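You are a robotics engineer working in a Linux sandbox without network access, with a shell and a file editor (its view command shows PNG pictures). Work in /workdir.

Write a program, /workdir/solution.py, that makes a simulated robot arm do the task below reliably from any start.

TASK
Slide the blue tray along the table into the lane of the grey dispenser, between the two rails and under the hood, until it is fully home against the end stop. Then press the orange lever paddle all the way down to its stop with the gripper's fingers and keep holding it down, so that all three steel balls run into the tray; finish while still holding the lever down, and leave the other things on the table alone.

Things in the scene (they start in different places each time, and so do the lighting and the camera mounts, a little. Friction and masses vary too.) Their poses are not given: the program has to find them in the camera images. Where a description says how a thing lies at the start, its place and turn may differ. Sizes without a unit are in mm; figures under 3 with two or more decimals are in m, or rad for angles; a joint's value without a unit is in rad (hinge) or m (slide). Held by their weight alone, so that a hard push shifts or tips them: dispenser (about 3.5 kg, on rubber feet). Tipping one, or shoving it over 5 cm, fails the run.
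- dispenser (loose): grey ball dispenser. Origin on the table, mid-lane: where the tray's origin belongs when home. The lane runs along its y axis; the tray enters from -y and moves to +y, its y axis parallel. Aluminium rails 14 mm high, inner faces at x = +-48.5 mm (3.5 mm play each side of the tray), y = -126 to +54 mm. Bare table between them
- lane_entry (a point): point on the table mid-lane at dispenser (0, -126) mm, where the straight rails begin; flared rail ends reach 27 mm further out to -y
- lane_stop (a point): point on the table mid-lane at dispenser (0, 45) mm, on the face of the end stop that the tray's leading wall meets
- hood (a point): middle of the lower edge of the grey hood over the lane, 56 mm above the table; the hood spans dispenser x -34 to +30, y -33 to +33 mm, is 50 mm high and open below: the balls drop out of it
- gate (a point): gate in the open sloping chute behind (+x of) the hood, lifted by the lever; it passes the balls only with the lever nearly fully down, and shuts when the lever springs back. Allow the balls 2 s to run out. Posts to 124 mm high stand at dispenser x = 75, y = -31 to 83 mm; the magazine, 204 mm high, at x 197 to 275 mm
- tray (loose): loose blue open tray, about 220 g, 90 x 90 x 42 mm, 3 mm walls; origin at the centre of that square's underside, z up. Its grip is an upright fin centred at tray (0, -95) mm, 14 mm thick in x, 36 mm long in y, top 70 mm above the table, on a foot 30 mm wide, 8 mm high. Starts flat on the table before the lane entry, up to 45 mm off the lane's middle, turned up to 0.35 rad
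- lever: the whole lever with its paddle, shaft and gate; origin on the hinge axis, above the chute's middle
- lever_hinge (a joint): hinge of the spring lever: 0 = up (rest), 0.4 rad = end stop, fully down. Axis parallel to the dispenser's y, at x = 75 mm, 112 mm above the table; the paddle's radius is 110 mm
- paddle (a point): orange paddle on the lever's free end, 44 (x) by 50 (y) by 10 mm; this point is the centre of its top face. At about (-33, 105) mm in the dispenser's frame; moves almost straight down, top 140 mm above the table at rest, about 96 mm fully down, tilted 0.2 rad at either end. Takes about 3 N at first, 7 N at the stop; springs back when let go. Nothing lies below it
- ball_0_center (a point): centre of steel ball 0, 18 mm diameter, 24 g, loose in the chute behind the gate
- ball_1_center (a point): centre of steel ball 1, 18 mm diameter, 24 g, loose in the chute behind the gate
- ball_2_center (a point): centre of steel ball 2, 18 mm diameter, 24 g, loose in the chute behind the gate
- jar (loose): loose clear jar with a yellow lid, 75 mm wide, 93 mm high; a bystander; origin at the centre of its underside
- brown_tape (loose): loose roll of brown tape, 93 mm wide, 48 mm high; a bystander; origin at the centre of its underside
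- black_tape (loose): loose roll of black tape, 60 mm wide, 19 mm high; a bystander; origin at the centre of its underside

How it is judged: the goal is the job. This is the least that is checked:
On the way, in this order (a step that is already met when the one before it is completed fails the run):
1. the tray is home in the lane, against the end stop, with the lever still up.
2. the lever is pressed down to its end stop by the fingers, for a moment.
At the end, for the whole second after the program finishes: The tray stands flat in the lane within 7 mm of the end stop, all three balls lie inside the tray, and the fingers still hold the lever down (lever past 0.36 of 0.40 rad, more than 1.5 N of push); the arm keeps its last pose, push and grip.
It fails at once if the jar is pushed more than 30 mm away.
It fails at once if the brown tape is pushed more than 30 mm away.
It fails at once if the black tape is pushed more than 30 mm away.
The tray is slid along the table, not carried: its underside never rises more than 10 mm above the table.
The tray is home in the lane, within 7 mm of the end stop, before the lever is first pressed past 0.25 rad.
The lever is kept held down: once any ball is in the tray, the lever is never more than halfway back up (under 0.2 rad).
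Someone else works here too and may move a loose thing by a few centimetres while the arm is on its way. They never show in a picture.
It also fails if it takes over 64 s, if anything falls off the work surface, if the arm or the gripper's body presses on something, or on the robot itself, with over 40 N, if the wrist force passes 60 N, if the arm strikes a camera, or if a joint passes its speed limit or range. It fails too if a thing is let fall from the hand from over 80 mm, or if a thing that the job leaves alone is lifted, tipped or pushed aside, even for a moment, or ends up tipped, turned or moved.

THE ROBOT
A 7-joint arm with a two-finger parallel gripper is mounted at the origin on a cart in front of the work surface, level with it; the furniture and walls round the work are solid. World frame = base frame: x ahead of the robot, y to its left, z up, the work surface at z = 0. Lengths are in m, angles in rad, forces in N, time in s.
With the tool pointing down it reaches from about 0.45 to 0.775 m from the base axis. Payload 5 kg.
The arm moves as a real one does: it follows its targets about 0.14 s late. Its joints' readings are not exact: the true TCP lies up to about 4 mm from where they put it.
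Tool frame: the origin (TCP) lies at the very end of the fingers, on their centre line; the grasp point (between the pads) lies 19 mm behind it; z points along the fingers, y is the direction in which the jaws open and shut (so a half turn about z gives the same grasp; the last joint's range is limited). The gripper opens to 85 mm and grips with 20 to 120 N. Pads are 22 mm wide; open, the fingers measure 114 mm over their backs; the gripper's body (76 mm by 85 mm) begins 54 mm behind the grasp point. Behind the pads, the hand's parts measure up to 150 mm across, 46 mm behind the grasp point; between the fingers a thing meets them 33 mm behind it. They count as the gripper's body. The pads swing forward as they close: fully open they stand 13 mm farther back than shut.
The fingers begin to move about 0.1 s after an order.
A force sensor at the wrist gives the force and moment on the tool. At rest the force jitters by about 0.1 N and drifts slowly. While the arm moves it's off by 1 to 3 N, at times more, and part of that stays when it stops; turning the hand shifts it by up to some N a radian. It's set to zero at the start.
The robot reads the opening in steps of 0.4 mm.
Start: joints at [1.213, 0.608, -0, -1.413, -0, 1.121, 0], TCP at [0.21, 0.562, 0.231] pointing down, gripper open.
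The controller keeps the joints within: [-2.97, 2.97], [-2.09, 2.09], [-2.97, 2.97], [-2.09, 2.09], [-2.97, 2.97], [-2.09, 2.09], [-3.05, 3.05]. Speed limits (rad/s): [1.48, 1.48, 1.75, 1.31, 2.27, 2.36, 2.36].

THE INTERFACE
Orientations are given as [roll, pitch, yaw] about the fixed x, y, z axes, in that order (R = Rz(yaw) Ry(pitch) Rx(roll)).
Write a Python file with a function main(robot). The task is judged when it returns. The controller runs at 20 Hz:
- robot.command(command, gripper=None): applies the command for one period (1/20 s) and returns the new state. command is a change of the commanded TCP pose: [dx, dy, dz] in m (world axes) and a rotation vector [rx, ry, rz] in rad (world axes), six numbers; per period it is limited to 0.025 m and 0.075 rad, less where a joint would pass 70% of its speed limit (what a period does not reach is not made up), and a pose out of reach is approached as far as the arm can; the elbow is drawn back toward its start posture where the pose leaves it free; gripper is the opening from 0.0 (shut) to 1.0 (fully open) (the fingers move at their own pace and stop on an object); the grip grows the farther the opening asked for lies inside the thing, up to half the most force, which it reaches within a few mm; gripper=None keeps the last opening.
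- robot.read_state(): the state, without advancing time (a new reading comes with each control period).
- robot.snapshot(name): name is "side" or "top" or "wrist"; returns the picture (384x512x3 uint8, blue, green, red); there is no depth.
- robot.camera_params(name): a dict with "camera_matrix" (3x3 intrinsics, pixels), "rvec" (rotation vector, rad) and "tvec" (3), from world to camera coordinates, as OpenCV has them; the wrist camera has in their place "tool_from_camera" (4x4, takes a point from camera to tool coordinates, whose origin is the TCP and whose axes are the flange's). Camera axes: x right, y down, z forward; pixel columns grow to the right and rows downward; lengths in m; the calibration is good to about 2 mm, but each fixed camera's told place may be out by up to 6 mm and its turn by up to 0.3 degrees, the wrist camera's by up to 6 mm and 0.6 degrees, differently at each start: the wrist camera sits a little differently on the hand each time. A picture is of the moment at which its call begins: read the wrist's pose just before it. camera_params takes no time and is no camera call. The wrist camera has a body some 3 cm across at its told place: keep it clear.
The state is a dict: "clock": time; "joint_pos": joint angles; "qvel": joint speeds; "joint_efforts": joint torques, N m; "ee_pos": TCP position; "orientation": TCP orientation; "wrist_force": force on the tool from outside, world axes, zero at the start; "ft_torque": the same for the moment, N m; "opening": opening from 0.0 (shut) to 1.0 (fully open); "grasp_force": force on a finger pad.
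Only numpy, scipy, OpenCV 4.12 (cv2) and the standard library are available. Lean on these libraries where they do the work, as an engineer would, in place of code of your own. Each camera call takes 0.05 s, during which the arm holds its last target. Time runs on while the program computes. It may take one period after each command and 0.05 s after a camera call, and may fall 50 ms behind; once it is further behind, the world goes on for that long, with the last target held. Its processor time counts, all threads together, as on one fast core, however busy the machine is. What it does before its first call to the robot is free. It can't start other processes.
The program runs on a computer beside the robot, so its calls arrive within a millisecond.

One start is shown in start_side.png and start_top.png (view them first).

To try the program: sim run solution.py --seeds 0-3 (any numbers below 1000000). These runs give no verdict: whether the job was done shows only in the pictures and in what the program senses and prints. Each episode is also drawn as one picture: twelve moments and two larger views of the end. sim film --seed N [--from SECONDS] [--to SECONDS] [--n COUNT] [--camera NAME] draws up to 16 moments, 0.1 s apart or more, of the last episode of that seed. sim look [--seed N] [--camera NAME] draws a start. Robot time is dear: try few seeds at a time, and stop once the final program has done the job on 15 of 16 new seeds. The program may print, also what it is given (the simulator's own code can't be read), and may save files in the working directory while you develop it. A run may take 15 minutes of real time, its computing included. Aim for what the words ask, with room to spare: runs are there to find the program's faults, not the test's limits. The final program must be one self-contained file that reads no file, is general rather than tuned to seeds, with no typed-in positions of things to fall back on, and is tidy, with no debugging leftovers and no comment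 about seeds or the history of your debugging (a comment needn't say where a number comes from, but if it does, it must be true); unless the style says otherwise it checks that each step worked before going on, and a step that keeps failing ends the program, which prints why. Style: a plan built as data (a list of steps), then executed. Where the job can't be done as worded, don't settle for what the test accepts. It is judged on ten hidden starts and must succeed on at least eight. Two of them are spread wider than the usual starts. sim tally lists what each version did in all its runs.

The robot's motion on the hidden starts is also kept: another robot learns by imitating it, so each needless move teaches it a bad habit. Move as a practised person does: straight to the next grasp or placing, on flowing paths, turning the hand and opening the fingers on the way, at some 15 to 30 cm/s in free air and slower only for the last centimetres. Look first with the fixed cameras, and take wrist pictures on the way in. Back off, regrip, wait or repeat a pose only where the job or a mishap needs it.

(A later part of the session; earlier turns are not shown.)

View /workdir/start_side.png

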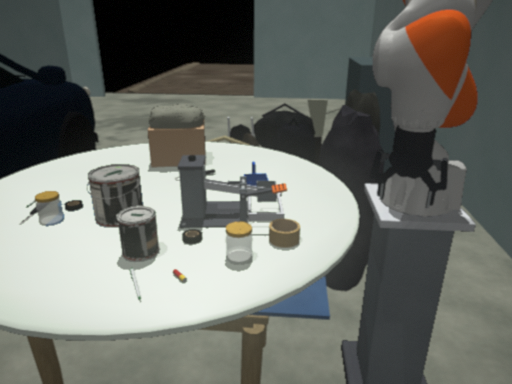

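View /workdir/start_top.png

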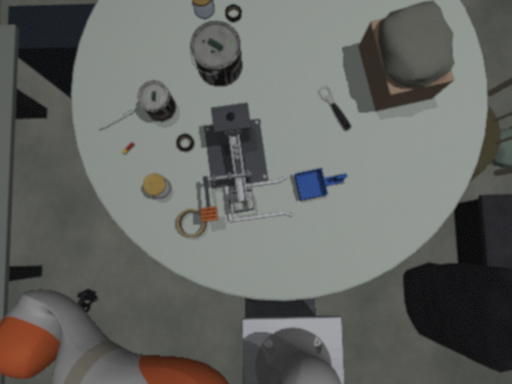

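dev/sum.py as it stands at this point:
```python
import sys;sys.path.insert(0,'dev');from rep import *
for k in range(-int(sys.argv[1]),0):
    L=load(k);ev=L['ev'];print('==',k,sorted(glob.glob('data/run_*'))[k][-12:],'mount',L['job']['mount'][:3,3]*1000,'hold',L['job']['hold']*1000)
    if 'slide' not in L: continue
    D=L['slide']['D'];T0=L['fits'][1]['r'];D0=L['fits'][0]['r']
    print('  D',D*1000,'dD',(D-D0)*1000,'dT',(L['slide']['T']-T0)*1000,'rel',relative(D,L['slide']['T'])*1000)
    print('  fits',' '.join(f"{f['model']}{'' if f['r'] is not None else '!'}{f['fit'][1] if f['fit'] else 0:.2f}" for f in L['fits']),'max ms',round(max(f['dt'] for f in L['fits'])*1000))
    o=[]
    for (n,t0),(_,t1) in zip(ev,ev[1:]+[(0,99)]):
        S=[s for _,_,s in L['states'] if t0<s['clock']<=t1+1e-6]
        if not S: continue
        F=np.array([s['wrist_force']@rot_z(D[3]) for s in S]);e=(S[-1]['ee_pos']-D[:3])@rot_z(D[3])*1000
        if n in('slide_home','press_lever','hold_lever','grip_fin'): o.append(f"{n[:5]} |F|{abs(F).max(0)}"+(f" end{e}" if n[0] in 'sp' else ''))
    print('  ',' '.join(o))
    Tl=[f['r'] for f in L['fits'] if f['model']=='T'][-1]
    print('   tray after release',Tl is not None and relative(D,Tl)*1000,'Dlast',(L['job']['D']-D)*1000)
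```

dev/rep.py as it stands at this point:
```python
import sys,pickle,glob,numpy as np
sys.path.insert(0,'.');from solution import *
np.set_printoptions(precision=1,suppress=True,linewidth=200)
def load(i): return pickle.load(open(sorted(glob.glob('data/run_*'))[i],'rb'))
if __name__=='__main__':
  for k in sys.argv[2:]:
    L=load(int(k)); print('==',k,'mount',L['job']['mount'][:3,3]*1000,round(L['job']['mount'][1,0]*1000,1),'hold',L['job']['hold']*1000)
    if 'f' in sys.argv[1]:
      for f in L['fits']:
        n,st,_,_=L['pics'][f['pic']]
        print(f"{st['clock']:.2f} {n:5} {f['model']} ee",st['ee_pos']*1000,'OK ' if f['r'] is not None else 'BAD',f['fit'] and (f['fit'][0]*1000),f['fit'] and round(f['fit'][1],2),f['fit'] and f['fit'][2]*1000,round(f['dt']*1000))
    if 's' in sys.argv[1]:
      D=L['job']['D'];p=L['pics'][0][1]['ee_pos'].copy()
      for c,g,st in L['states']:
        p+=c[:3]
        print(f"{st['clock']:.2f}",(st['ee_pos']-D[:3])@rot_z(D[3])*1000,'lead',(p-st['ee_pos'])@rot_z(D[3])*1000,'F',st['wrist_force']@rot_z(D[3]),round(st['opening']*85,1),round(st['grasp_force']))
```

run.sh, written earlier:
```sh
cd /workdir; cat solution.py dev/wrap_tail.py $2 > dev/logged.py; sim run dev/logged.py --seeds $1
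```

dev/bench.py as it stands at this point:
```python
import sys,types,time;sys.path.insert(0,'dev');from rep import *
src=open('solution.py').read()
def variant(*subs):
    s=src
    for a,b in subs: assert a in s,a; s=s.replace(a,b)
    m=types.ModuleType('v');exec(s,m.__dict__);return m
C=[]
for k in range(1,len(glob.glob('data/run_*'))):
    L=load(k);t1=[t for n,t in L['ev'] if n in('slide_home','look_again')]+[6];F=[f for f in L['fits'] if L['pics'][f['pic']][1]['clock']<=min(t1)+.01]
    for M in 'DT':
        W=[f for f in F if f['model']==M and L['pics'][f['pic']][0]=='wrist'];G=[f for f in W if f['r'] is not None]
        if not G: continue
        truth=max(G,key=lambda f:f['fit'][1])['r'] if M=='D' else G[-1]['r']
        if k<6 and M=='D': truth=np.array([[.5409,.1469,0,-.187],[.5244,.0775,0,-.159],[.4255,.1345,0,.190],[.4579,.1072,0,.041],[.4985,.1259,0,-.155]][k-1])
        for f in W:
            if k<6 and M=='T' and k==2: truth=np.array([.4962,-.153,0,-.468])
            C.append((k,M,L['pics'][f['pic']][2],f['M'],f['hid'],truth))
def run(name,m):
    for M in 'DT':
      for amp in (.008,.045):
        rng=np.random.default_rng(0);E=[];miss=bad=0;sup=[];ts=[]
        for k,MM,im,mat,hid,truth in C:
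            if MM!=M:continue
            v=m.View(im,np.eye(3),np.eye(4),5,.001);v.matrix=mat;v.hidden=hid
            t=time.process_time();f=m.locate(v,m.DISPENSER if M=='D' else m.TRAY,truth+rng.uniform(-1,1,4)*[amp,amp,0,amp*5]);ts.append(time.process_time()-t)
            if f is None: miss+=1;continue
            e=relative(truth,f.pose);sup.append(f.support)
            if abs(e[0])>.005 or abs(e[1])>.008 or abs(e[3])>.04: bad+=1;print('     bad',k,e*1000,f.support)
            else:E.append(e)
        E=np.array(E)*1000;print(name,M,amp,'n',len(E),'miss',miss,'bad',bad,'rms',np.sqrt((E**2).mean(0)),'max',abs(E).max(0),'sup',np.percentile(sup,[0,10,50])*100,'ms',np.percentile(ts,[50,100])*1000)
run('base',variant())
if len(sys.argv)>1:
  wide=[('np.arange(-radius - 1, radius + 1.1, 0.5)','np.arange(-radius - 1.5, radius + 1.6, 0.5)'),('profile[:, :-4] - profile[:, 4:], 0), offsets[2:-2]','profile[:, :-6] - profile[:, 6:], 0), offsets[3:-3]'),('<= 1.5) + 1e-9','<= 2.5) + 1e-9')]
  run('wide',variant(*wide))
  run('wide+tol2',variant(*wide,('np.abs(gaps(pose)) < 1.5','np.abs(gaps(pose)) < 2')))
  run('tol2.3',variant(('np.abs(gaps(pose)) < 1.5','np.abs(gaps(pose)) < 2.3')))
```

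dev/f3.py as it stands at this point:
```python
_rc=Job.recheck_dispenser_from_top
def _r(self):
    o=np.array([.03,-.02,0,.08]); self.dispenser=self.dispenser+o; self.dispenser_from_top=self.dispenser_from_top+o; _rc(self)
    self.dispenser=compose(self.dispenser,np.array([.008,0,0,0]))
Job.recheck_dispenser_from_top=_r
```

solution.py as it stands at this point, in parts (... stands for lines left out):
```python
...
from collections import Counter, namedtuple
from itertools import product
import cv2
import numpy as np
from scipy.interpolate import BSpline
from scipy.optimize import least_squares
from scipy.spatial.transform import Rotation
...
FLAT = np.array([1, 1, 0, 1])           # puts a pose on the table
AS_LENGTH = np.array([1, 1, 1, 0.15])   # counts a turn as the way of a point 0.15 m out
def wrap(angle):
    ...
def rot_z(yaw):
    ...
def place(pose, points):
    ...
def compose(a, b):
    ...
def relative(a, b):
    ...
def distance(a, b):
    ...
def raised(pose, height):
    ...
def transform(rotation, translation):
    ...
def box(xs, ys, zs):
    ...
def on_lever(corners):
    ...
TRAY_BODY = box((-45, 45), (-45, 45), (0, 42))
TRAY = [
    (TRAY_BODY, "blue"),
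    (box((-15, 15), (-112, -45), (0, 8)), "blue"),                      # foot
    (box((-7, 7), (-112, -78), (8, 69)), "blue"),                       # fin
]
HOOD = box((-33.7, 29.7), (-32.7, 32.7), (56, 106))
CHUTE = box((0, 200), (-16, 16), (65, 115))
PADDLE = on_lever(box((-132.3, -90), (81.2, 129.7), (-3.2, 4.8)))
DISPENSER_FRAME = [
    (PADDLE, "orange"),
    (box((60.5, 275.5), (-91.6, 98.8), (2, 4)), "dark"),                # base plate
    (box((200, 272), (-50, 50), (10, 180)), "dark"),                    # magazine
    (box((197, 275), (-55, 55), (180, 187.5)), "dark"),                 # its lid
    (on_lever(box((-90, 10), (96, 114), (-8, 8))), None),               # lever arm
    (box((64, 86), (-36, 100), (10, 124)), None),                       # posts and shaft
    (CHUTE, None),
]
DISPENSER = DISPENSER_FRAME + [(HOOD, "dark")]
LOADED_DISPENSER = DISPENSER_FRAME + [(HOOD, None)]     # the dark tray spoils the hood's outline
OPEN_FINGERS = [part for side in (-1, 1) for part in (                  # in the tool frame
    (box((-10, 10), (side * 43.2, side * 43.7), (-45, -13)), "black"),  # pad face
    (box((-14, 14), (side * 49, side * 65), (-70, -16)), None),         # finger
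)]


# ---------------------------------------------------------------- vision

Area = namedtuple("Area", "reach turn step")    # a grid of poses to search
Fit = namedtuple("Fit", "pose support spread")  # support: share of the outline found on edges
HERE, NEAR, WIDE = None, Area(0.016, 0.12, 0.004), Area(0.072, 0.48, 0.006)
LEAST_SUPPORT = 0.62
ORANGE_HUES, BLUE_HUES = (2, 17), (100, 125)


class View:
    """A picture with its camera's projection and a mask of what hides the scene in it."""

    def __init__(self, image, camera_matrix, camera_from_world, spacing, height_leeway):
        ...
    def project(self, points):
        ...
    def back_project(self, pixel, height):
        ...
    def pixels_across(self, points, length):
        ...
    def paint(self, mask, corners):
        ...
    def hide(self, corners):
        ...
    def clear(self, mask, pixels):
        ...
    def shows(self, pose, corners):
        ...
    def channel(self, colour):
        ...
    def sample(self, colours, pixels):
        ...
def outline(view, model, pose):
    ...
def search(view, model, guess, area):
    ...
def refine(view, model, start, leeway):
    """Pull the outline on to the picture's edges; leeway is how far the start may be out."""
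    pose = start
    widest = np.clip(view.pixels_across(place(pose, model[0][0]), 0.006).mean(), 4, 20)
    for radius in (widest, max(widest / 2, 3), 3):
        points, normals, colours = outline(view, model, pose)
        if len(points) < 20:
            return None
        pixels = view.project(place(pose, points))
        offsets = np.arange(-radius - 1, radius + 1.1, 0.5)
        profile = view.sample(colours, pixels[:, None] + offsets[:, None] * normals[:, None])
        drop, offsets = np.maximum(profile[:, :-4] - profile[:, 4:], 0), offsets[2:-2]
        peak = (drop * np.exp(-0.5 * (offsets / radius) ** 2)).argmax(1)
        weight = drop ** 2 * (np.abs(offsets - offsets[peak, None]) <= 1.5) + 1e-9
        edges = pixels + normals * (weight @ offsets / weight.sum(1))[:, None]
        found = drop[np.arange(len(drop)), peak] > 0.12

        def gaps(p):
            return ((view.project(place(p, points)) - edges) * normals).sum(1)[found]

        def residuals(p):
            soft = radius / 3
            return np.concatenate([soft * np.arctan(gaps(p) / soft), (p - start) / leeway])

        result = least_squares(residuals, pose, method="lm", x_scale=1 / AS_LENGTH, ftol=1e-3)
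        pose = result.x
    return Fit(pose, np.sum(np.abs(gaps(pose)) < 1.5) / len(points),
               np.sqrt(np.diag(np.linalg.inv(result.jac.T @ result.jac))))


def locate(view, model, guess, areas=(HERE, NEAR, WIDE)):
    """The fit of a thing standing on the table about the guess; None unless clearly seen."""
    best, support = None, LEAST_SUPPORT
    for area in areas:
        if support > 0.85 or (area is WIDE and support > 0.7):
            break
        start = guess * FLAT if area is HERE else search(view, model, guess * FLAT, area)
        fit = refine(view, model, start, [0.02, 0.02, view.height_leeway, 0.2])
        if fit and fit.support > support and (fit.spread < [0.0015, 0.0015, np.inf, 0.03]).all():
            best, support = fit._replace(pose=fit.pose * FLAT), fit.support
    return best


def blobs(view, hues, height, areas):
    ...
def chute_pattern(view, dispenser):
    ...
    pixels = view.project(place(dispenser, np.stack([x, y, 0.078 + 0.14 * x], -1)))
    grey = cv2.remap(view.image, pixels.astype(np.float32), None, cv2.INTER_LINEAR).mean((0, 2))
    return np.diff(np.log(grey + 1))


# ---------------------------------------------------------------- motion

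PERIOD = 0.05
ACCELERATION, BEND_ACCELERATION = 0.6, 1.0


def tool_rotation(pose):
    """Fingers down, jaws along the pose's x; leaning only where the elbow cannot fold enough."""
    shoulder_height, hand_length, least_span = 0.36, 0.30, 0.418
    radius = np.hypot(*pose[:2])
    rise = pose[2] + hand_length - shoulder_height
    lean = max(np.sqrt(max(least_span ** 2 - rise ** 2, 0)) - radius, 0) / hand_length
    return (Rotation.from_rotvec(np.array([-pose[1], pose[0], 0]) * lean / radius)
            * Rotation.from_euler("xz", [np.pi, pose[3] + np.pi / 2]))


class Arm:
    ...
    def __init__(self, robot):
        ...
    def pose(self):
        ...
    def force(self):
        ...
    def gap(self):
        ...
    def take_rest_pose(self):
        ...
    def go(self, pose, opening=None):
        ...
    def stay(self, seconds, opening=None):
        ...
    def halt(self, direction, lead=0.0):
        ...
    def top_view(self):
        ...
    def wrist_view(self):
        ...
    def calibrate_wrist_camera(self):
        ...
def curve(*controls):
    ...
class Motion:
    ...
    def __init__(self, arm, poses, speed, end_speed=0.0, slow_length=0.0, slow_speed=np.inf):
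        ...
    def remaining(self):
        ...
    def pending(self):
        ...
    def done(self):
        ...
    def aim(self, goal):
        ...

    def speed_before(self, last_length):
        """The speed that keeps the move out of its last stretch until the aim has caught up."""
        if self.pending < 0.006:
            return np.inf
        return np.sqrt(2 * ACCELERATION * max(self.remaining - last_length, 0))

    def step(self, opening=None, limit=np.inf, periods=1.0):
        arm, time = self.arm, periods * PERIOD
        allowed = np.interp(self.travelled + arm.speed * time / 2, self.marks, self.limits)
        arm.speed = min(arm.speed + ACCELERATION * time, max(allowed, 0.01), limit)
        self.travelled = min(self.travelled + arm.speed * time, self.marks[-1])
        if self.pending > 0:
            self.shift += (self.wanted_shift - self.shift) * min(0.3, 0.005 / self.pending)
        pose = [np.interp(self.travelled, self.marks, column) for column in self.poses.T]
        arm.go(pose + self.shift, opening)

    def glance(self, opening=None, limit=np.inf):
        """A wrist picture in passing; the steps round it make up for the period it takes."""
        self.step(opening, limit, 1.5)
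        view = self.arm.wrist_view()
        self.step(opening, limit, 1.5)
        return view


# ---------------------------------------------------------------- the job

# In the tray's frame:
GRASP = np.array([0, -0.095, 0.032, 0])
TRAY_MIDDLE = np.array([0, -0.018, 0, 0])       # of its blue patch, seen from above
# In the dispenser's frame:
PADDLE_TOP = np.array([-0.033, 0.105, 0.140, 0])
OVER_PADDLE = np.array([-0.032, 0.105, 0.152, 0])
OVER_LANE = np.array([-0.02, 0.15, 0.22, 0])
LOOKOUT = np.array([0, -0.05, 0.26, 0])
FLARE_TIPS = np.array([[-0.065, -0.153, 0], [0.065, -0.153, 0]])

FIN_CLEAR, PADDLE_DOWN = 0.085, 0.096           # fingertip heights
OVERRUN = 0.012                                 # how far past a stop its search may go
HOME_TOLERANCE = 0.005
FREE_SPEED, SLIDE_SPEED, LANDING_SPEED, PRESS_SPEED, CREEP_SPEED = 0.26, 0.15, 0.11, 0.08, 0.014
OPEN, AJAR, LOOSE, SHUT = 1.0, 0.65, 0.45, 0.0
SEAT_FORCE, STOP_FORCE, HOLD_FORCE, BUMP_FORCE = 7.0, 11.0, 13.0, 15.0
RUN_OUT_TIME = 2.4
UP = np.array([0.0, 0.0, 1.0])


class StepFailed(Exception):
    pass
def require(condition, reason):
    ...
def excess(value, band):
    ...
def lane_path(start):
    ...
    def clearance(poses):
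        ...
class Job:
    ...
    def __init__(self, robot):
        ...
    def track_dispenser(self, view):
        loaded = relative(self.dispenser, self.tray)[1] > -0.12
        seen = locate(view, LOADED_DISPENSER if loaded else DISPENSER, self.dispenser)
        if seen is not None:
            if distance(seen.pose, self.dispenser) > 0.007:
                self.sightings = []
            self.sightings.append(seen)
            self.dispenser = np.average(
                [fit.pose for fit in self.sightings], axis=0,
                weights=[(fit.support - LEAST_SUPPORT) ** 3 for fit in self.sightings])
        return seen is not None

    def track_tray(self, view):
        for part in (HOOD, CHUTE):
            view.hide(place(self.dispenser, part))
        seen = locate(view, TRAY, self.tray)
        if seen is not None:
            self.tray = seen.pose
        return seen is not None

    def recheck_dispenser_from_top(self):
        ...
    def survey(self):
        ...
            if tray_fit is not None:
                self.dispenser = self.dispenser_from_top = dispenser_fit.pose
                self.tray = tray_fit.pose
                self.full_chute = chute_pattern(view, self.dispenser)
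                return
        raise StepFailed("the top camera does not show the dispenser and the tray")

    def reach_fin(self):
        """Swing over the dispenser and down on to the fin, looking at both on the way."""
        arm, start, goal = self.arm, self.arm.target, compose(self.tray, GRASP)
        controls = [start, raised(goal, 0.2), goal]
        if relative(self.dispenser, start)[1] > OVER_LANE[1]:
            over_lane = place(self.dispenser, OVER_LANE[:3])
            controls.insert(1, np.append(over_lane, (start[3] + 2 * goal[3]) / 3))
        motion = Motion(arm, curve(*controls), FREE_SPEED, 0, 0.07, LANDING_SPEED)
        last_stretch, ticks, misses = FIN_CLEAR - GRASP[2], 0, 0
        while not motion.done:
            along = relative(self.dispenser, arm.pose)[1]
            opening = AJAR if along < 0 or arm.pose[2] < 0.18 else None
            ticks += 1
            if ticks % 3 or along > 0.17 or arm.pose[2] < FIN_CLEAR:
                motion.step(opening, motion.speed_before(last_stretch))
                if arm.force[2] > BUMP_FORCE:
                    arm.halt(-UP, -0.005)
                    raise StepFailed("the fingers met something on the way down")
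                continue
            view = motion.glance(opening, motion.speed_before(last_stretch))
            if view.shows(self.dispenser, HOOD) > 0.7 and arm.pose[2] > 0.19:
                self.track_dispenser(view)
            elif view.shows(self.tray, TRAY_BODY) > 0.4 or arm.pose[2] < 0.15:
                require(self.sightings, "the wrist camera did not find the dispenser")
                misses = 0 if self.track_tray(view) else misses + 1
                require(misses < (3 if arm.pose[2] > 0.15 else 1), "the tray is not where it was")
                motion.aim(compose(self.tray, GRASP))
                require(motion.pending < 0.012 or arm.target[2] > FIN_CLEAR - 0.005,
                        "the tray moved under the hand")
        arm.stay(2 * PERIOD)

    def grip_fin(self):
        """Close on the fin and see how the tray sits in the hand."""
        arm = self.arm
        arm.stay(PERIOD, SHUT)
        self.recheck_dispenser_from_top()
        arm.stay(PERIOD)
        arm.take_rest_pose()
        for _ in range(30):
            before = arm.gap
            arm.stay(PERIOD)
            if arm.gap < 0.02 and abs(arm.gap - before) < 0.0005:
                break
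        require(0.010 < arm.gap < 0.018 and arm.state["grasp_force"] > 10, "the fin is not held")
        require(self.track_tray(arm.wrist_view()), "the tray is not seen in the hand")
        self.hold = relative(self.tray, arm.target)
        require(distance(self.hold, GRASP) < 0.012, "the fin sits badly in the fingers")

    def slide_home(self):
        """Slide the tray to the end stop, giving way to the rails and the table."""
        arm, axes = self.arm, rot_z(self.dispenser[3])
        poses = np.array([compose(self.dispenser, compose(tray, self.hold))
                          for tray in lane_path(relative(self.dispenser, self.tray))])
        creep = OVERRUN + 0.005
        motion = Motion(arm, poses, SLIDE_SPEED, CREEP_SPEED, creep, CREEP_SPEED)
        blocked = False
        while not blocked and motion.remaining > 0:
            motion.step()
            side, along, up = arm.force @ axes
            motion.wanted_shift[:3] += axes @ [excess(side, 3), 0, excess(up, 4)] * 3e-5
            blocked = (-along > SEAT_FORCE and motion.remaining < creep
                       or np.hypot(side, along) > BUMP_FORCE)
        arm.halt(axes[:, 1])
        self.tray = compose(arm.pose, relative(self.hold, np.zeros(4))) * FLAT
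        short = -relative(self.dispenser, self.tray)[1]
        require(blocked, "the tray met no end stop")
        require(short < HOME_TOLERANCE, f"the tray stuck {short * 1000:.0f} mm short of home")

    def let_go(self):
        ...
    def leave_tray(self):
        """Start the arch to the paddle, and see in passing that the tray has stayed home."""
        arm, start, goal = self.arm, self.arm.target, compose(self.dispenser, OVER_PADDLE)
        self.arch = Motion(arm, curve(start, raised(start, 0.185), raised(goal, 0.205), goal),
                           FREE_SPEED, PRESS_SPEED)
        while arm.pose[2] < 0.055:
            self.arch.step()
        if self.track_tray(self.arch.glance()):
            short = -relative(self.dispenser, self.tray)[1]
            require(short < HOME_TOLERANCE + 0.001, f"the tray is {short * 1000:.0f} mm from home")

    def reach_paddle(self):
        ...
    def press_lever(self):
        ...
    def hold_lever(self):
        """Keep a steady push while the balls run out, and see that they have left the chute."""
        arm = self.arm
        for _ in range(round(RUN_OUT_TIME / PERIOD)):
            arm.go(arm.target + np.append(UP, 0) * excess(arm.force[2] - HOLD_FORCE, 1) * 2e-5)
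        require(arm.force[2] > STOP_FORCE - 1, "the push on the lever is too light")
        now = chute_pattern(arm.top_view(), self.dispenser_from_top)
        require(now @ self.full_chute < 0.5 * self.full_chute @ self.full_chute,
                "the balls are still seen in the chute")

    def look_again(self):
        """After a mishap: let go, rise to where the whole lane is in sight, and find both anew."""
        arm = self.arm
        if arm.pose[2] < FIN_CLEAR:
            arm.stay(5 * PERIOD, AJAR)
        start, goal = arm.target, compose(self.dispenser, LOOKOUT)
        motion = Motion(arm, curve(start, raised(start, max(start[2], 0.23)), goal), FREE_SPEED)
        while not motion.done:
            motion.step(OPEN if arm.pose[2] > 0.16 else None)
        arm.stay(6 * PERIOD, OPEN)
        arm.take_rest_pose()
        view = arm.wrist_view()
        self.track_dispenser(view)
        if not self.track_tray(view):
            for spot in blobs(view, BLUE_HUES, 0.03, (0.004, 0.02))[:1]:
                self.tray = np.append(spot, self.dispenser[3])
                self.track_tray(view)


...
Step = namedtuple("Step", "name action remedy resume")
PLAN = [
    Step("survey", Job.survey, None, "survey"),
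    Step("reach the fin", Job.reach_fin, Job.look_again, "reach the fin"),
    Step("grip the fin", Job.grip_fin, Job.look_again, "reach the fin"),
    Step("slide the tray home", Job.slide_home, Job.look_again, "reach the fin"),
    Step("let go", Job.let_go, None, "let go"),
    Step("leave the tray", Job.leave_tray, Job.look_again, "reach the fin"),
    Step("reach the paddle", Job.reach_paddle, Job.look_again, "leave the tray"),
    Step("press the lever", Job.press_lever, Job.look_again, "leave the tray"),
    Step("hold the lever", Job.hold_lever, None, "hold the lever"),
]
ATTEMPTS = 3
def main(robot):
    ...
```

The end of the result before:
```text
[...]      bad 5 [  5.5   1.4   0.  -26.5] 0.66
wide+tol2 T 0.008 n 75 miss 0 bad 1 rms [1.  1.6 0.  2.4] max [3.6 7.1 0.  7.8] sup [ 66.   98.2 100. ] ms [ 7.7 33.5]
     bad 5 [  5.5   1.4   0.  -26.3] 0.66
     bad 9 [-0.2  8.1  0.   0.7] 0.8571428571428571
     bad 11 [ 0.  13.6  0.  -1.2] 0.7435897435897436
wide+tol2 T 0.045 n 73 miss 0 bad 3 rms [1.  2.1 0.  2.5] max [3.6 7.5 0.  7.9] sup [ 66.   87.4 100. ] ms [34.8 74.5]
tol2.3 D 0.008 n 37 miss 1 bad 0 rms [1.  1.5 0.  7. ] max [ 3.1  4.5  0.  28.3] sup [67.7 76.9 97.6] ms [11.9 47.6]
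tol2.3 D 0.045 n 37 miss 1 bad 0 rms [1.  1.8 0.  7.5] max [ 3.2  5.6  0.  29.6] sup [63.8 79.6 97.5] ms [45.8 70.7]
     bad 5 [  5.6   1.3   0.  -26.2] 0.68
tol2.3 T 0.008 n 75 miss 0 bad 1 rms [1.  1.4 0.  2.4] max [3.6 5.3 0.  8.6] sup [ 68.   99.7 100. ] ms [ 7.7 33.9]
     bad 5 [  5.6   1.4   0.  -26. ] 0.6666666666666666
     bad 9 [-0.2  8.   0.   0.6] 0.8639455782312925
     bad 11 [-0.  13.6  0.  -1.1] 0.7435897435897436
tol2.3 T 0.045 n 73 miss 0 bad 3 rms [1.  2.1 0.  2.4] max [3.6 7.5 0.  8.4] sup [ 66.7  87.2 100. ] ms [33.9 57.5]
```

```bash
cd /workdir; python3 - <<'E'
s=open('solution.py').read()
def rep(a,b):
    global s
    assert s.count(a)==1,a
    s=s.replace(a,b)
def between(a,b,new):
    global s
    i=s.index(a);j=s.index(b,i);s=s[:i]+new+s[j:]
rep("np.abs(gaps(pose)) < 1.5","np.abs(gaps(pose)) < 2")
rep("LEAST_SUPPORT = 0.62","LEAST_SUPPORT, FIRM_SUPPORT, FULL_SUPPORT = 0.62, 0.75, 0.9")
rep("if support > 0.85 or (area is WIDE and support > 0.7):","if support > FULL_SUPPORT:")
rep("PERIOD = 0.05\n","PERIOD, LAG = 0.05, 0.12\n")
between("def tool_rotation","class Arm",'''def lean(pose):
    """How far the hand has to lean: nil, unless the elbow cannot fold enough to reach so near."""
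    shoulder_height, hand_length, least_span = 0.36, 0.30, 0.415
    rise = pose[2] + hand_length - shoulder_height
    least_radius = np.sqrt(max(least_span ** 2 - rise ** 2, 0))
    return max(least_radius - np.hypot(*pose[:2]), 0) / hand_length


def tool_rotation(pose):
    """Fingers down, jaws along the pose's x."""
    axis = np.array([-pose[1], pose[0], 0]) / np.hypot(*pose[:2])
    return (Rotation.from_rotvec(axis * lean(pose))
            * Rotation.from_euler("xz", [np.pi, pose[3] + np.pi / 2]))


''')
rep('''    def step(self, opening=None, limit''','''    def hold_back(self):
        """Take back the way by which the target runs ahead of the hand."""
        self.travelled = max(self.travelled - self.arm.speed * LAG, 0)
        self.arm.speed = 0.0

    def step(self, opening=None, limit''')
rep("LOOKOUT = np.array([0, -0.05, 0.26, 0])","LOOKOUT = np.array([0, 0.01, 0.29, 0])")
between("OVERRUN = ","OPEN, AJAR",'''OVERRUN = 0.014                                 # how far past a stop its search may go
HOME_TOLERANCE = 0.006
FREE_SPEED, SLIDE_SPEED, LANDING_SPEED, PRESS_SPEED = 0.26, 0.15, 0.11, 0.08
FEELING_SPEED, CREEP_SPEED = 0.035, 0.014
''')
rep("SEAT_FORCE, STOP_FORCE, HOLD_FORCE, BUMP_FORCE = 7.0,","TOUCH_FORCE, SEAT_FORCE, STOP_FORCE, HOLD_FORCE, BUMP_FORCE = 6.0, 7.0,")
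between("        if seen is not None:\n            if distance(seen.pose, self.dispenser) > 0.007","    def track_tray",'''        if seen is None:
            return
        if self.sightings and distance(seen.pose, self.dispenser) > 0.012:
            if seen.support < FIRM_SUPPORT:
                return
            self.sightings = []
        self.sightings.append(seen)
        self.dispenser = np.average(
            [fit.pose for fit in self.sightings], axis=0,
            weights=[(fit.support - LEAST_SUPPORT) ** 4 for fit in self.sightings])

''')
between("    def reach_fin","    def grip_fin",'''    def move_to_fin(self, *via):
        goal = compose(self.tray, GRASP)
        return Motion(self.arm, curve(self.arm.target, *via, goal), FREE_SPEED,
                      slow_length=0.07, slow_speed=LANDING_SPEED)

    def reach_fin(self):
        """Swing over the dispenser and down on to the fin, looking at both on the way."""
        arm, goal = self.arm, compose(self.tray, GRASP)
        via = [raised(goal, 0.2)]
        if relative(self.dispenser, arm.target)[1] > PADDLE_TOP[1]:
            yaw = (arm.target[3] + 2 * goal[3]) / 3
            via.insert(0, np.append(place(self.dispenser, OVER_LANE), yaw))
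        motion, misses = self.move_to_fin(*via), 0
        while not motion.done:
            along = relative(self.dispenser, arm.pose)[1]
            opening = AJAR if along < -0.05 or arm.pose[2] < 0.18 else None
            limit = motion.speed_before(FIN_CLEAR - GRASP[2])
            motion.step(opening, limit)
            if arm.force[2] > BUMP_FORCE:
                arm.halt(-UP, lead=-0.005)
                raise StepFailed("the fingers met something on the way down")
            if along > 0.2 or arm.pose[2] < FIN_CLEAR:
                continue
            view = motion.glance(opening, limit)
            if view.shows(self.dispenser, HOOD) > 0.7 and arm.pose[2] > 0.19:
                self.track_dispenser(view)
            elif along < 0.05 and (view.shows(self.tray, TRAY_BODY) > 0.4 or arm.pose[2] < 0.15):
                require(self.sightings, "the wrist camera did not find the dispenser")
                misses = 0 if self.track_tray(view) else misses + 1
                require(misses < (3 if arm.pose[2] > 0.13 else 1), "the tray is not where it was")
                goal = compose(self.tray, GRASP)
                motion.aim(goal)
                if motion.pending > 0.012 and arm.target[2] < FIN_CLEAR - 0.005:
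                    arm.speed = 0.0     # the tray was moved under the fingers: hop across to it
                    motion = self.move_to_fin(raised(arm.target, 0.1), raised(goal, 0.1))
        arm.stay(2 * PERIOD)

''')
rep("OVER_LANE = np.array([-0.02, 0.15, 0.22, 0])","OVER_LANE = np.array([-0.02, 0.15, 0.22])")
rep('''            before = arm.gap
            arm.stay(PERIOD)
            if arm.gap < 0.02 and abs(arm.gap - before) < 0.0005:
''','''            before = arm.gap
            arm.go(raised(arm.target, arm.target[2] + excess(arm.force[2], 12) * 2e-5))
            if arm.gap < 0.02 and abs(arm.gap - before) < 0.0005 and arm.force[2] < BUMP_FORCE:
''')
between("        creep = OVERRUN + 0.005\n","        arm.halt(axes[:, 1])",'''        # A leaning hand rocks the tray on to its edge, so it has to ride that much higher.
        poses[:, 2] += 0.045 * (np.array([lean(pose) for pose in poses]) - lean(poses[0]))
        creep = OVERRUN + 0.005
        motion = Motion(arm, poses, SLIDE_SPEED, CREEP_SPEED, creep, CREEP_SPEED)
        limit, feel_until, pushes, blocked = np.inf, 0.0, 0, False
        while not blocked and motion.remaining > 0:
            motion.step(limit=limit)
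            side, along, up = arm.force @ axes
            motion.wanted_shift[:3] += axes @ [excess(side, 3) * 12e-5, 0, excess(up, 5) * 3e-5]
            pushes = pushes + 1 if -along > SEAT_FORCE else 0
            blocked = pushes >= (1 if motion.remaining < creep else 12)
            if np.hypot(side, along) > TOUCH_FORCE and motion.remaining > creep:
                if arm.speed > FEELING_SPEED:
                    motion.hold_back()
                feel_until = motion.travelled + 0.02
            easing = np.clip((SEAT_FORCE + 1.5 + along) / 5, 0, 1)
            limit = FEELING_SPEED * easing if motion.travelled < feel_until else np.inf
''')
rep('''        if self.track_tray(self.arch.glance()):
            short = -relative(self.dispenser, self.tray)[1]
            require(short < HOME_TOLERANCE + 0.001,''','''        if self.track_tray(self.arch.glance()):
            short = -relative(self.dispenser, self.tray)[1]
            require(short < HOME_TOLERANCE,''')
rep("        view = arm.wrist_view()\n        self.track_dispenser(view)","        view, self.sightings = arm.wrist_view(), []\n        self.track_dispenser(view)")
rep("arm.go(arm.target + np.append(UP, 0) * excess(arm.force[2] - HOLD_FORCE, 1) * 2e-5)","arm.go(raised(arm.target, arm.target[2] + excess(arm.force[2] - HOLD_FORCE, 1) * 2e-5))")
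open('solution.py','w').write(s)
s=open('dev/f3.py').read()
E
cat > dev/f5.py <<'E'
def lean(pose):
    rise=pose[2]-.06
    return max(np.sqrt(max(.452**2-rise**2,0))-np.hypot(*pose[:2]),0)/.3
E
for p in "8 1" "9 2" "10 3" "11 4" "140 5"; do set -- $p; bash dev/run.sh $1 dev/f$2.py 2>&1 | grep -v '1 run'; done; python3 dev/sum.py 5
```

```text
seed 8: ran (15.75 s)
  peaks (forces smoothed over 0.04 s; joint_speed as a share of its limit): {'wrist_N': 21.71, 'joint_speed': 0.55}
  printed:
    chute -0.01 Done: the tray is home, the balls have left the chute and the lever is held down.
    /workdir/data/run_1799215765927676215.pkl [('survey', 0.0), ('reach_fin', 0.0), ('grip_fin', 5.7), ('slide_home', 6.15), ('let_go', 8.7), ('leave_tray', 8.9), ('reach_paddle', 9.45), ('press_lever', 10.55), ('hold_lever', 11.85)]
seed 8 drawn, picture: /workdir/pics/film_18_8.png
seed 9: ran (15.35 s)
  peaks (forces smoothed over 0.04 s; joint_speed as a share of its limit): {'wrist_N': 24.6, 'joint_speed': 0.38}
  printed:
    chute -0.1 Done: the tray is home, the balls have left the chute and the lever is held down.
    /workdir/data/run_1799215810420747316.pkl [('survey', 0.0), ('reach_fin', 0.0), ('grip_fin', 5.2), ('slide_home', 5.65), ('let_go', 8.25), ('leave_tray', 8.45), ('reach_paddle', 9.0), ('press_lever', 10.1), ('hold_lever', 11.45)]
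seed 9 drawn, picture: /workdir/pics/film_19_9.png
seed 10: ran (22.55 s)
  peaks (forces smoothed over 0.04 s; joint_speed as a share of its limit): {'wrist_N': 18.89, 'joint_speed': 0.38}
  printed:
    chute 1.0 'slide the tray home' failed: the tray stuck 165 mm short of home
    chute 0.77 'slide the tray home' failed: the tray stuck 169 mm short of home
    chute 0.88 'slide the tray home' failed: the tray stuck 170 mm short of home
    Giving up: 'slide the tray home' failed 3 times.
    /workdir/data/run_1799215862509184215.pkl [('survey', 0.0), ('reach_fin', 0.0), ('grip_fin', 5.2), ('slide_home', 5.65), ('look_again', 7.6), ('reach_fin', 10.25), ('grip_fin', 12.75), ('slide_home', 13.2), ('look_again', 14.35), ('reach_fin', 17.0), ('grip_fin', 19.5), ('slide_home', 19.95)]
seed 10 drawn, picture: /workdir/pics/film_20_10.png
seed 11: ran (22.11 s, 0.21 s of it while the program computed)
  peaks (forces smoothed over 0.04 s; joint_speed as a share of its limit): {'wrist_N': 20.38, 'joint_speed': 0.43}
  printed:
    'slide the tray home' failed: the tray stuck 185 mm short of home
    chute 0.89 chute 0.08 Done: the tray is home, the balls have left the chute and the lever is held down.
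    /workdir/data/run_1799215920335546729.pkl [('survey', 0.0), ('reach_fin', 0.0), ('grip_fin', 4.82), ('slide_home', 5.27), ('look_again', 6.92), ('reach_fin', 9.62), ('grip_fin', 12.24), ('slide_home', 12.69), ('let_go', 14.99), ('leave_tray', 15.19), ('reach_paddle', 15.74), ('press_lever', 16.84), ('hold_lever', 18.14)]
seed 11 drawn, picture: /workdir/pics/film_21_11.png
seed 140: ran (14.65 s)
  peaks (forces smoothed over 0.04 s; joint_speed as a share of its limit): {'wrist_N': 24.51, 'joint_speed': 0.4}
  printed:
    chute -0.0 Done: the tray is home, the balls have left the chute and the lever is held down.
    /workdir/data/run_1799215954958091940.pkl [('survey', 0.0), ('reach_fin', 0.0), ('grip_fin', 4.7), ('slide_home', 5.15), ('let_go', 7.55), ('leave_tray', 7.75), ('reach_paddle', 8.3), ('press_lever', 9.4), ('hold_lever', 10.75)]
seed 140 drawn, picture: /workdir/pics/film_22_140.png
== -5 27676215.pkl mount [3.9 2.7 0.6] hold [ -0.2 -95.1  32.1   1.2]
  D [484.   34.7   0.  114.7] dD [ 3.1  4.9  0.  -0.7] dT [ 2.3 11.   0.  22.9] rel [  33.8 -249.     0.   -84.3]
  fits D1.00 T0.97 D0.98 D0.98 D0.85 D0.98 T1.00 T1.00 T1.00 T1.00 T1.00 T1.00 D1.00 T0.99 T1.00 D0.97 max ms 72
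   grip_ |F|[0.9 0.8 6.1] slide |F|[ 2.4 11.   5.8] end[  0.2 -94.   32.2] press |F|[ 5.2  1.1 22.4] end[-33.4 105.2  95.6] hold_ |F|[ 5.2  0.3 22. ]
   tray after release [ 0.9  0.   0.  -4.3] Dlast [-0.3  0.3  0.   0.9]
== -4 20747316.pkl mount [ 2.4 -1.9  0.6] hold [  0.1 -94.9  32.1  -0.1]
  D [472.4 166.1   0.  123.1] dD [-5.6  1.4  0.  13.2] dT [-6.4  3.3  0.  -0.5] rel [  16.1 -222.3    0.   288.9]
  fits D0.98 T1.00 D0.99 D0.98 D0.99 D0.95 D0.78 T0.98 T0.99 T0.99 T1.00 D0.97 T1.00 T1.00 D0.97 max ms 77
   grip_ |F|[1.8 1.  7.9] slide |F|[ 2.9 13.3  6.1] end[  0.  -93.6  32.1] press |F|[ 4.8  2.9 25.4] end[-33.1 105.4  95. ] hold_ |F|[ 5.4  1.4 24.3]
   tray after release [ 0.3  0.3  0.  -1.9] Dlast [-0.2  0.5  0.  -0.4]
== -3 09184215.pkl mount [ 5.8  4.3 -3.8] hold [  0.1 -95.   32.1   0.7]
  D [ 523.4   33.9    0.  -146. ] dD [16.7 16.   0.  -5.4] dT [  20.8  107.7    0.  -233.8] rel [  -5.6 -177.2    0.     2.6]
  fits D1.00 T0.96 D0.97 D0.99 D0.99 D0.98 T1.00 T1.00 T1.00 T1.00 T1.00 T1.00 T1.00 D1.00 T1.00 D0.98 T1.00 D1.00 D0.99 D1.00 D0.86 T1.00 T1.00 T1.00 T1.00 T1.00 D1.00 T1.00 D0.95 T1.00 D0.96 D0.98 D1.00 D0.83 T1.00 T1.00 T1.00 T1.00 T1.00 D1.00 T1.00 max ms 68
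   grip_ |F|[0.9 2.3 6.5] slide |F|[13.5 14.7 14.4] end[  -4.5 -277.9   32.8] grip_ |F|[1.1 1.3 8.1] slide |F|[ 5.5 16.9  5.7] end[  -4.3 -271.5   32.2] grip_ |F|[0.9 1.1 8.4] slide |F|[ 5.2 16.9  5.3] end[  -4.3 -264.9   32.2]
   tray after release [  -5.6 -177.2    0.     2.6] Dlast [0. 0. 0. 0.]
== -2 35546729.pkl mount [ 7.1 -1.2 -2.7] hold [ -0.1 -95.4  32.2  -2.6]
  D [ 477.7   78.9    0.  -211.6] dD [ 14.5  11.9   0.  -21.1] dT [ 23.9  36.    0.  268.6] rel [ -21.3 -198.3    0.    37.5]
  fits D0.91 T1.00 D0.78 D0.71 D0.65 D0.70 T0.99 T0.99 T1.00 T0.97 T1.00 T1.00 D0.91 T1.00 D0.97 T0.99 D0.97 D0.88 D0.70 D0.83 T1.00 T0.97 T1.00 T0.99 T1.00 T0.99 D0.91 T1.00 T0.97 D0.85 max ms 86
   grip_ |F|[ 0.9  1.1 16.2] slide |F|[ 1.7 12.4  4.2] end[ -18.7 -293.2   32.2] grip_ |F|[ 1.5  1.  15.1] slide |F|[ 5.1 11.3  5.3] end[ -0.4 -93.9  32.1] press |F|[ 4.7  2.1 21.2] end[-33.3 105.3  95.6] hold_ |F|[ 4.7  1.9 20.3]
   tray after release [ 0.4  1.   0.  -1.2] Dlast [-0.1  0.3  0.  -0.8]
== -1 58091940.pkl mount [1.8 2.2 0.7] hold [  0.1 -94.9  32.1  -1.2]
  D [ 440.1   98.8    0.  -101.8] dD [4.  3.1 0.  5.7] dT [ 3.9  3.2  0.  -2.5] rel [   7.6 -242.4    0.  -194.7]
  fits D0.89 T1.00 D0.97 D0.96 D0.93 D0.92 T1.00 T1.00 T1.00 T1.00 T1.00 T1.00 D0.90 T1.00 T1.00 D0.97 max ms 72
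   grip_ |F|[ 1.7  1.3 12.9] slide |F|[ 1.4 13.2  8.1] end[  0.3 -95.2  35.3] press |F|[ 5.2  2.1 25.3] end[-33.1 105.1  95. ] hold_ |F|[ 5.2  0.8 24.5]
   tray after release [-1.  -1.2  0.  16.6] Dlast [-0.  -0.   0.   0.4]
```

```bash
cd /workdir; python3 dev/rep.py s -3 | awk '($1>6.45 && $1<7.7)||($1>13.4&&$1<14.4)'; python3 dev/rep.py f -3 | grep -E 'top'
```

```text
6.50 [  -0.3 -299.8   32.1] lead [-0.9 19.8 -0.1] F [-0.4 -1.7  2.9] 13.4 59
6.55 [  -0.6 -292.4   32.1] lead [-0.7 19.9 -0.1] F [-6.2 -6.   5.8] 13.4 60
6.60 [  -1.2 -285.7   32.1] lead [ 0.1 -3.8 -0.1] F [-13.5  -7.9  14.4] 13.4 66
6.65 [  -1.5 -284.    32.1] lead [-0.1 -5.1 -0. ] F [-7.9  2.9 11.4] 13.4 62
6.70 [  -1.5 -285.3   32.2] lead [-0.6 -2.1  0.1] F [-5.2  0.7  8.4] 13.4 60
6.75 [  -1.7 -286.7   32.2] lead [-0.8  1.   0.2] F [-3.5 -0.5  2.9] 13.4 59
6.80 [  -2.1 -286.7   32.2] lead [-0.8  2.8  0.3] F [-2.6 -2.8  0.2] 13.4 59
6.85 [  -2.5 -285.9   32.3] lead [-0.7  3.8  0.3] F [-3.  -2.9 -0.4] 13.4 59
6.90 [  -2.9 -284.7   32.3] lead [-0.4  4.3  0.2] F [-3.7 -3.2 -0.7] 13.4 59
6.95 [  -3.2 -283.2   32.4] lead [-0.2  4.6  0.2] F [-4.5 -3.7 -0.4] 13.4 59
7.00 [  -3.5 -282.2   32.5] lead [-0.1  5.3  0.1] F [ -6.7 -14.7   2.8] 13.4 59
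7.05 [  -3.6 -280.8   32.6] lead [-0.3  3.9 -0. ] F [ -4.5 -12.6   2.1] 13.4 59
7.10 [  -3.7 -279.5   32.6] lead [-0.4  2.5 -0. ] F [ -3.6 -11.5   1. ] 13.4 59
7.15 [  -3.9 -278.6   32.7] lead [-0.4  1.7 -0.1] F [ -2.3 -11.7   0.8] 13.4 59
7.20 [  -4.  -278.3   32.7] lead [-0.4  1.4 -0.1] F [ -2.2 -12.    0.8] 13.4 59
7.25 [  -4.2 -278.1   32.7] lead [-0.3  1.2 -0.1] F [ -1.7 -12.1   0.9] 13.4 59
7.30 [  -4.3 -278.    32.8] lead [-0.3  1.1 -0.1] F [ -1.5 -12.1   1. ] 13.4 59
7.35 [  -4.4 -278.    32.8] lead [-0.3  1.  -0.1] F [ -1.2 -11.9   1. ] 13.4 59
7.40 [  -4.4 -277.9   32.8] lead [-0.2  1.  -0.1] F [ -1.  -11.6   1. ] 13.4 59
7.45 [  -4.5 -277.9   32.8] lead [-0.2  1.  -0.1] F [ -0.8 -11.6   0.9] 13.4 59
7.50 [  -4.5 -277.9   32.8] lead [-0.2  1.  -0.1] F [ -0.7 -11.6   0.9] 13.4 59
7.55 [  -4.6 -277.9   32.8] lead [-0.1  1.  -0.1] F [ -0.6 -11.6   0.8] 13.4 59
7.60 [  -4.5 -277.9   32.8] lead [-0.1 -0.  -0.1] F [ -0.4 -11.    0.6] 13.4 59
7.65 [  -4.6 -278.    32.8] lead [-0.1  0.1 -0.1] F [-0.2 -7.8 -0.7] 13.4 59
13.45 [  -4.5 -276.2   32.2] lead [-0.9 -2.5 -0.2] F [ -4.2 -12.2   4.7] 13.4 59
13.50 [  -4.4 -275.6   32.1] lead [-1.1 -3.1 -0.1] F [-1.  -2.   4.4] 13.4 59
13.55 [  -4.7 -276.4   32.1] lead [-0.4 -0.9 -0.1] F [0.5 1.1 4.1] 13.4 59
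13.60 [  -4.9 -277.1   32.1] lead [ 0.2  1.5 -0.1] F [0.4 0.1 3.7] 13.4 59
13.65 [  -4.8 -276.8   32.1] lead [ 0.5  3.  -0.1] F [-0.4 -2.2  3.2] 13.4 59
13.70 [  -4.7 -276.    32.1] lead [ 0.7  3.9 -0.1] F [-0.6 -1.8  3.1] 13.4 59
13.75 [  -4.5 -275.1   32.2] lead [ 0.8  4.7 -0.1] F [ -4.4 -15.1   4.9] 13.4 59
13.80 [  -4.4 -274.1   32.1] lead [ 0.6  3.7 -0.1] F [ -4.3 -14.2   4.3] 13.4 59
13.85 [  -4.1 -272.9   32.2] lead [ 0.3  2.4 -0.1] F [ -3.4 -12.6   3.7] 13.4 59
13.90 [  -4.  -272.2   32.2] lead [ 0.   1.7 -0.1] F [ -3.3 -12.3   3.9] 13.4 59
13.95 [  -4.  -271.8   32.2] lead [-0.1  1.3 -0.1] F [ -3.5 -12.8   4.1] 13.4 59
14.00 [  -4.1 -271.6   32.2] lead [-0.1  1.2 -0.1] F [ -3.2 -12.9   4. ] 13.4 59
14.05 [  -4.1 -271.6   32.2] lead [-0.1  1.2 -0.2] F [ -3.1 -13.1   4. ] 13.4 59
14.10 [  -4.2 -271.6   32.2] lead [-0.1  1.1 -0.1] F [ -2.8 -13.    3.8] 13.4 59
14.15 [  -4.2 -271.5   32.2] lead [-0.1  1.1 -0.2] F [ -2.6 -12.9   3.9] 13.4 59
14.20 [  -4.3 -271.5   32.2] lead [-0.1  1.  -0.1] F [ -2.5 -12.8   3.9] 13.4 59
14.25 [  -4.3 -271.4   32.2] lead [-0.1  1.  -0.2] F [ -2.2 -12.7   3.9] 13.4 59
14.30 [  -4.3 -271.4   32.2] lead [-0.   1.  -0.2] F [ -2.2 -12.4   3.7] 13.4 59
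14.35 [  -4.3 -271.5   32.2] lead [-0.   0.  -0.2] F [ -2.2 -11.8   3.4] 13.4 59
0.05 top   D ee [210.1 562.  231.3] OK  [ 506.6   18.    -0.  -140.6] 1.0 [0.5 0.5 0.  3. ] 20
0.05 top   T ee [210.1 562.  231.3] OK  [ 471.3 -248.3   -0.    90.4] 0.96 [ 0.7  1.   0.  11.7] 20
5.25 top   D ee [ 482.2 -337.3   32.3] OK  [ 506.6   18.    -0.  -140.4] 1.0 [0.5 0.5 0.  3. ] 40
12.80 top   D ee [ 477.6 -241.    32.4] OK  [ 509.7   22.7   -0.  -143.4] 1.0 [0.5 0.5 0.  3. ] 39
19.55 top   D ee [ 478.6 -234.6   32.4] OK  [ 512.5   28.7   -0.  -149.9] 1.0 [0.5 0.5 0.  3. ] 32
```

```bash
cd /workdir; python3 - <<'E'
s=open('solution.py').read()
def rep(a,b):
    global s
    assert s.count(a)==1,a
    s=s.replace(a,b)
def between(a,b,new):
    global s
    i=s.index(a);j=s.index(b,i);s=s[:i]+new+s[j:]
between("        limit, feel_until, pushes","        self.tray = compose(arm.pose, relative(self.hold",'''        feel_until, touches, blocked = 0.0, 0, False
        while not blocked and motion.remaining > 0:
            motion.step(limit=FEELING_SPEED if motion.travelled < feel_until else np.inf)
            side, along, up = arm.force @ axes
            motion.wanted_shift[2] += excess(up, 5) * 3e-5
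            if motion.remaining < creep:
                blocked = -along > SEAT_FORCE
            elif np.hypot(side, along) > TOUCH_FORCE:
                touches += 1
                blocked = touches > 3
                feel_until = motion.travelled + 0.01
                motion.give_way(axes[:, 0] * np.clip(side * 0.001, -0.003, 0.003))
        arm.halt(axes[:, 1])
''')
between("    def hold_back","    def step(self, opening=None, limit","")
rep('''        self.step(opening, limit, 1.5)
        return view
''','''        self.step(opening, limit, 1.5)
        return view

    def give_way(self, sidestep):
        """After a touch: ease back to just behind where the hand is, and step aside."""
        self.travelled = max(self.travelled - self.arm.speed * LAG - 0.002, 0)
        self.wanted_shift[:3] += sidestep
        for _ in range(5):
            self.step(limit=0)
''')
rep("TOUCH_FORCE, SEAT_FORCE, STOP_FORCE, HOLD_FORCE, BUMP_FORCE = 6.0, 7.0,","SEAT_FORCE, TOUCH_FORCE, STOP_FORCE, HOLD_FORCE, BUMP_FORCE = 5.5, 6.5,")
open('solution.py','w').write(s)
E
bash dev/run.sh 10 dev/f3.py 2>&1 | grep -v '1 run'; sed 's/\[.008,0,0,0\]/[-.007,0,0,-.02]/' dev/f3.py > dev/f6.py;  bash dev/run.sh 12 dev/f6.py 2>&1 | grep -v '1 run'; python3 dev/sum.py 2; python3 dev/rep.py s -2 | awk '($1>6.45 && $1<7.9)'
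```

```text
seed 10: ran (17.05 s)
  peaks (forces smoothed over 0.04 s; joint_speed as a share of its limit): {'wrist_N': 21.07, 'joint_speed': 0.38}
  printed:
    chute 1.0 chute -0.08 Done: the tray is home, the balls have left the chute and the lever is held down.
    /workdir/data/run_1799216027940212399.pkl [('survey', 0.0), ('reach_fin', 0.0), ('grip_fin', 5.2), ('slide_home', 5.65), ('let_go', 9.95), ('leave_tray', 10.15), ('reach_paddle', 10.7), ('press_lever', 11.8), ('hold_lever', 13.15)]
seed 10 drawn, picture: /workdir/pics/film_23_10.png
seed 12: ran (16.81 s, 0.11 s of it while the program computed)
  peaks (forces smoothed over 0.04 s; joint_speed as a share of its limit): {'wrist_N': 22.74, 'joint_speed': 0.44}
  printed:
    chute 0.99 chute -0.05 Done: the tray is home, the balls have left the chute and the lever is held down.
    /workdir/data/run_1799216059356914281.pkl [('survey', 0.0), ('reach_fin', 0.0), ('grip_fin', 5.0), ('slide_home', 5.46), ('let_go', 9.71), ('leave_tray', 9.91), ('reach_paddle', 10.46), ('press_lever', 11.56), ('hold_lever', 12.91)]
seed 12 drawn, picture: /workdir/pics/film_24_12.png
== -2 40212399.pkl mount [ 5.8  4.3 -3.8] hold [  0.2 -95.   32.1   0.5]
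  D [ 515.2   17.     0.  -129.7] dD [ 8.5 -1.   0.  11. ] dT [ 0.6  5.4  0.  16.7] rel [  -9.3 -263.3    0.   236.8]
  fits D1.00 T0.96 D0.97 D0.99 D0.99 D0.98 T1.00 T1.00 T1.00 T1.00 T1.00 T1.00 T1.00 D1.00 T1.00 T0.70 D0.97 max ms 56
   grip_ |F|[0.8 2.3 6.5] slide |F|[13.4 15.7 14.4] end[ -5.8 -91.4  32.2] press |F|[ 4.7  0.8 21.8] end[-39.4 106.4  95. ] hold_ |F|[ 5.   0.5 21.2]
   tray after release [-6.1  3.4  0.   0.3] Dlast [-7.   2.4  0.  -1. ]
== -1 56914281.pkl mount [0.4 1.  2.5] hold [  0.1 -95.3  32.    4.2]
  D [ 440.    40.2    0.  -142. ] dD [ -5.9  -0.8   0.  -11.9] dT [4.  0.7 0.  9.7] rel [  -1.6 -258.2    0.  -257.1]
  fits D0.93 T1.00 D0.94 D0.97 D0.99 D1.00 T1.00 T1.00 T0.98 T1.00 T1.00 T1.00 D0.93 T0.97 T0.93 D0.98 max ms 75
   grip_ |F|[0.8 1.  7.3] slide |F|[ 9.  11.8  7.5] end[  6.4 -92.2  32.2] press |F|[ 6.   1.5 23.9] end[-28.6 106.3  95. ] hold_ |F|[ 5.1  0.9 22.6]
   tray after release [5.6 1.9 0.  6.2] Dlast [ 6.5  0.9  0.  12.4]
6.50 [   8.3 -283.4   32.1] lead [-0.6 19.8 -0.1] F [-0.4 -1.7  2.9] 13.4 59
6.55 [   8.1 -275.9   32.1] lead [-0.4 19.9 -0.1] F [-6.2 -5.9  5.8] 13.4 60
6.60 [   7.6 -269.4   32.1] lead [-0.7 -6.7 -0.1] F [-13.4  -6.9  14.4] 13.4 65
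6.65 [   7.2 -268.2   32.1] lead [-1.  -7.9 -0.1] F [-7.   6.3 12.2] 13.4 62
6.70 [   7.  -270.6   32.1] lead [-1.1 -5.4 -0.1] F [-3.1  0.8  7.4] 13.4 60
6.75 [   6.7 -273.2   32.2] lead [-1.2 -2.9 -0.1] F [-0.3  0.7  3.7] 13.4 59
6.80 [   6.3 -274.6   32.1] lead [-1.  -1.4 -0.1] F [0.6 0.7 3.5] 13.4 59
6.85 [   6.  -275.3   32.1] lead [-0.8  0.7 -0.1] F [0.5 0.5 3.5] 13.4 59
6.90 [   5.7 -275.4   32.2] lead [-0.7  2.6 -0.1] F [ 0.6 -1.5  2.5] 13.4 59
6.95 [   5.5 -274.7   32.2] lead [-0.6  3.6 -0.1] F [ 0.1 -1.7  3. ] 13.4 59
7.00 [   5.3 -273.6   32.2] lead [-0.4  4.2 -0.1] F [ 0.  -1.5  2.8] 13.4 59
7.05 [   5.2 -272.1   32.2] lead [-0.3  4.5 -0.1] F [ 0.3 -1.3  2.9] 13.4 59
7.10 [   5.1 -270.5   32.1] lead [-0.3  4.7 -0.1] F [-0.3 -1.6  2.5] 13.4 59
7.15 [   5.  -268.8   32.2] lead [-0.2  4.7 -0.1] F [-0.4 -2.4  2.8] 13.4 59
7.20 [   4.9 -267.1   32.1] lead [-0.1  4.8 -0.1] F [-2.9 -4.3  4.3] 13.4 59
7.25 [   4.7 -266.    32.2] lead [ 0.1  5.4 -0.1] F [ -5.8 -15.7   5. ] 13.4 59
7.30 [   4.6 -264.6   32.2] lead [-0.8 -2.1 -0.2] F [ -4.2 -11.5   4. ] 13.4 59
7.35 [   4.5 -264.5   32.2] lead [-1.2 -2.3 -0.1] F [-1.1 -3.3  2.1] 13.4 59
7.40 [   4.2 -265.1   32.2] lead [-1.4 -1.7 -0.1] F [0.6 1.5 3.5] 13.4 59
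7.45 [   3.7 -265.8   32.2] lead [-1.2 -1.  -0.1] F [0.5 1.1 3. ] 13.4 59
7.50 [   3.3 -266.3   32.1] lead [-1.  -0.5 -0.1] F [0.7 0.7 3.3] 13.4 59
7.55 [   3.  -266.5   32.2] lead [-0.8  1.2 -0.1] F [ 0.8 -0.2  2.6] 13.4 59
7.60 [   2.7 -266.3   32.1] lead [-0.7  2.8 -0.1] F [ 0.4 -1.8  2.4] 13.4 59
7.65 [   2.4 -265.5   32.2] lead [-0.5  3.7 -0.1] F [ 0.2 -1.9  2.6] 13.4 59
7.70 [   2.3 -264.3   32.1] lead [-0.4  4.3 -0.1] F [ 0.2 -2.   3. ] 13.4 59
7.75 [   2.2 -262.8   32.2] lead [-0.3  4.5 -0.1] F [ 0.4 -2.1  3.1] 13.4 59
7.80 [   2.1 -261.2   32.2] lead [-0.3  4.7 -0.1] F [ 0.1 -1.3  2.7] 13.4 59
7.85 [   2.  -259.5   32.2] lead [-0.2  4.7 -0.1] F [ 0.  -1.6  2.9] 13.4 59
```

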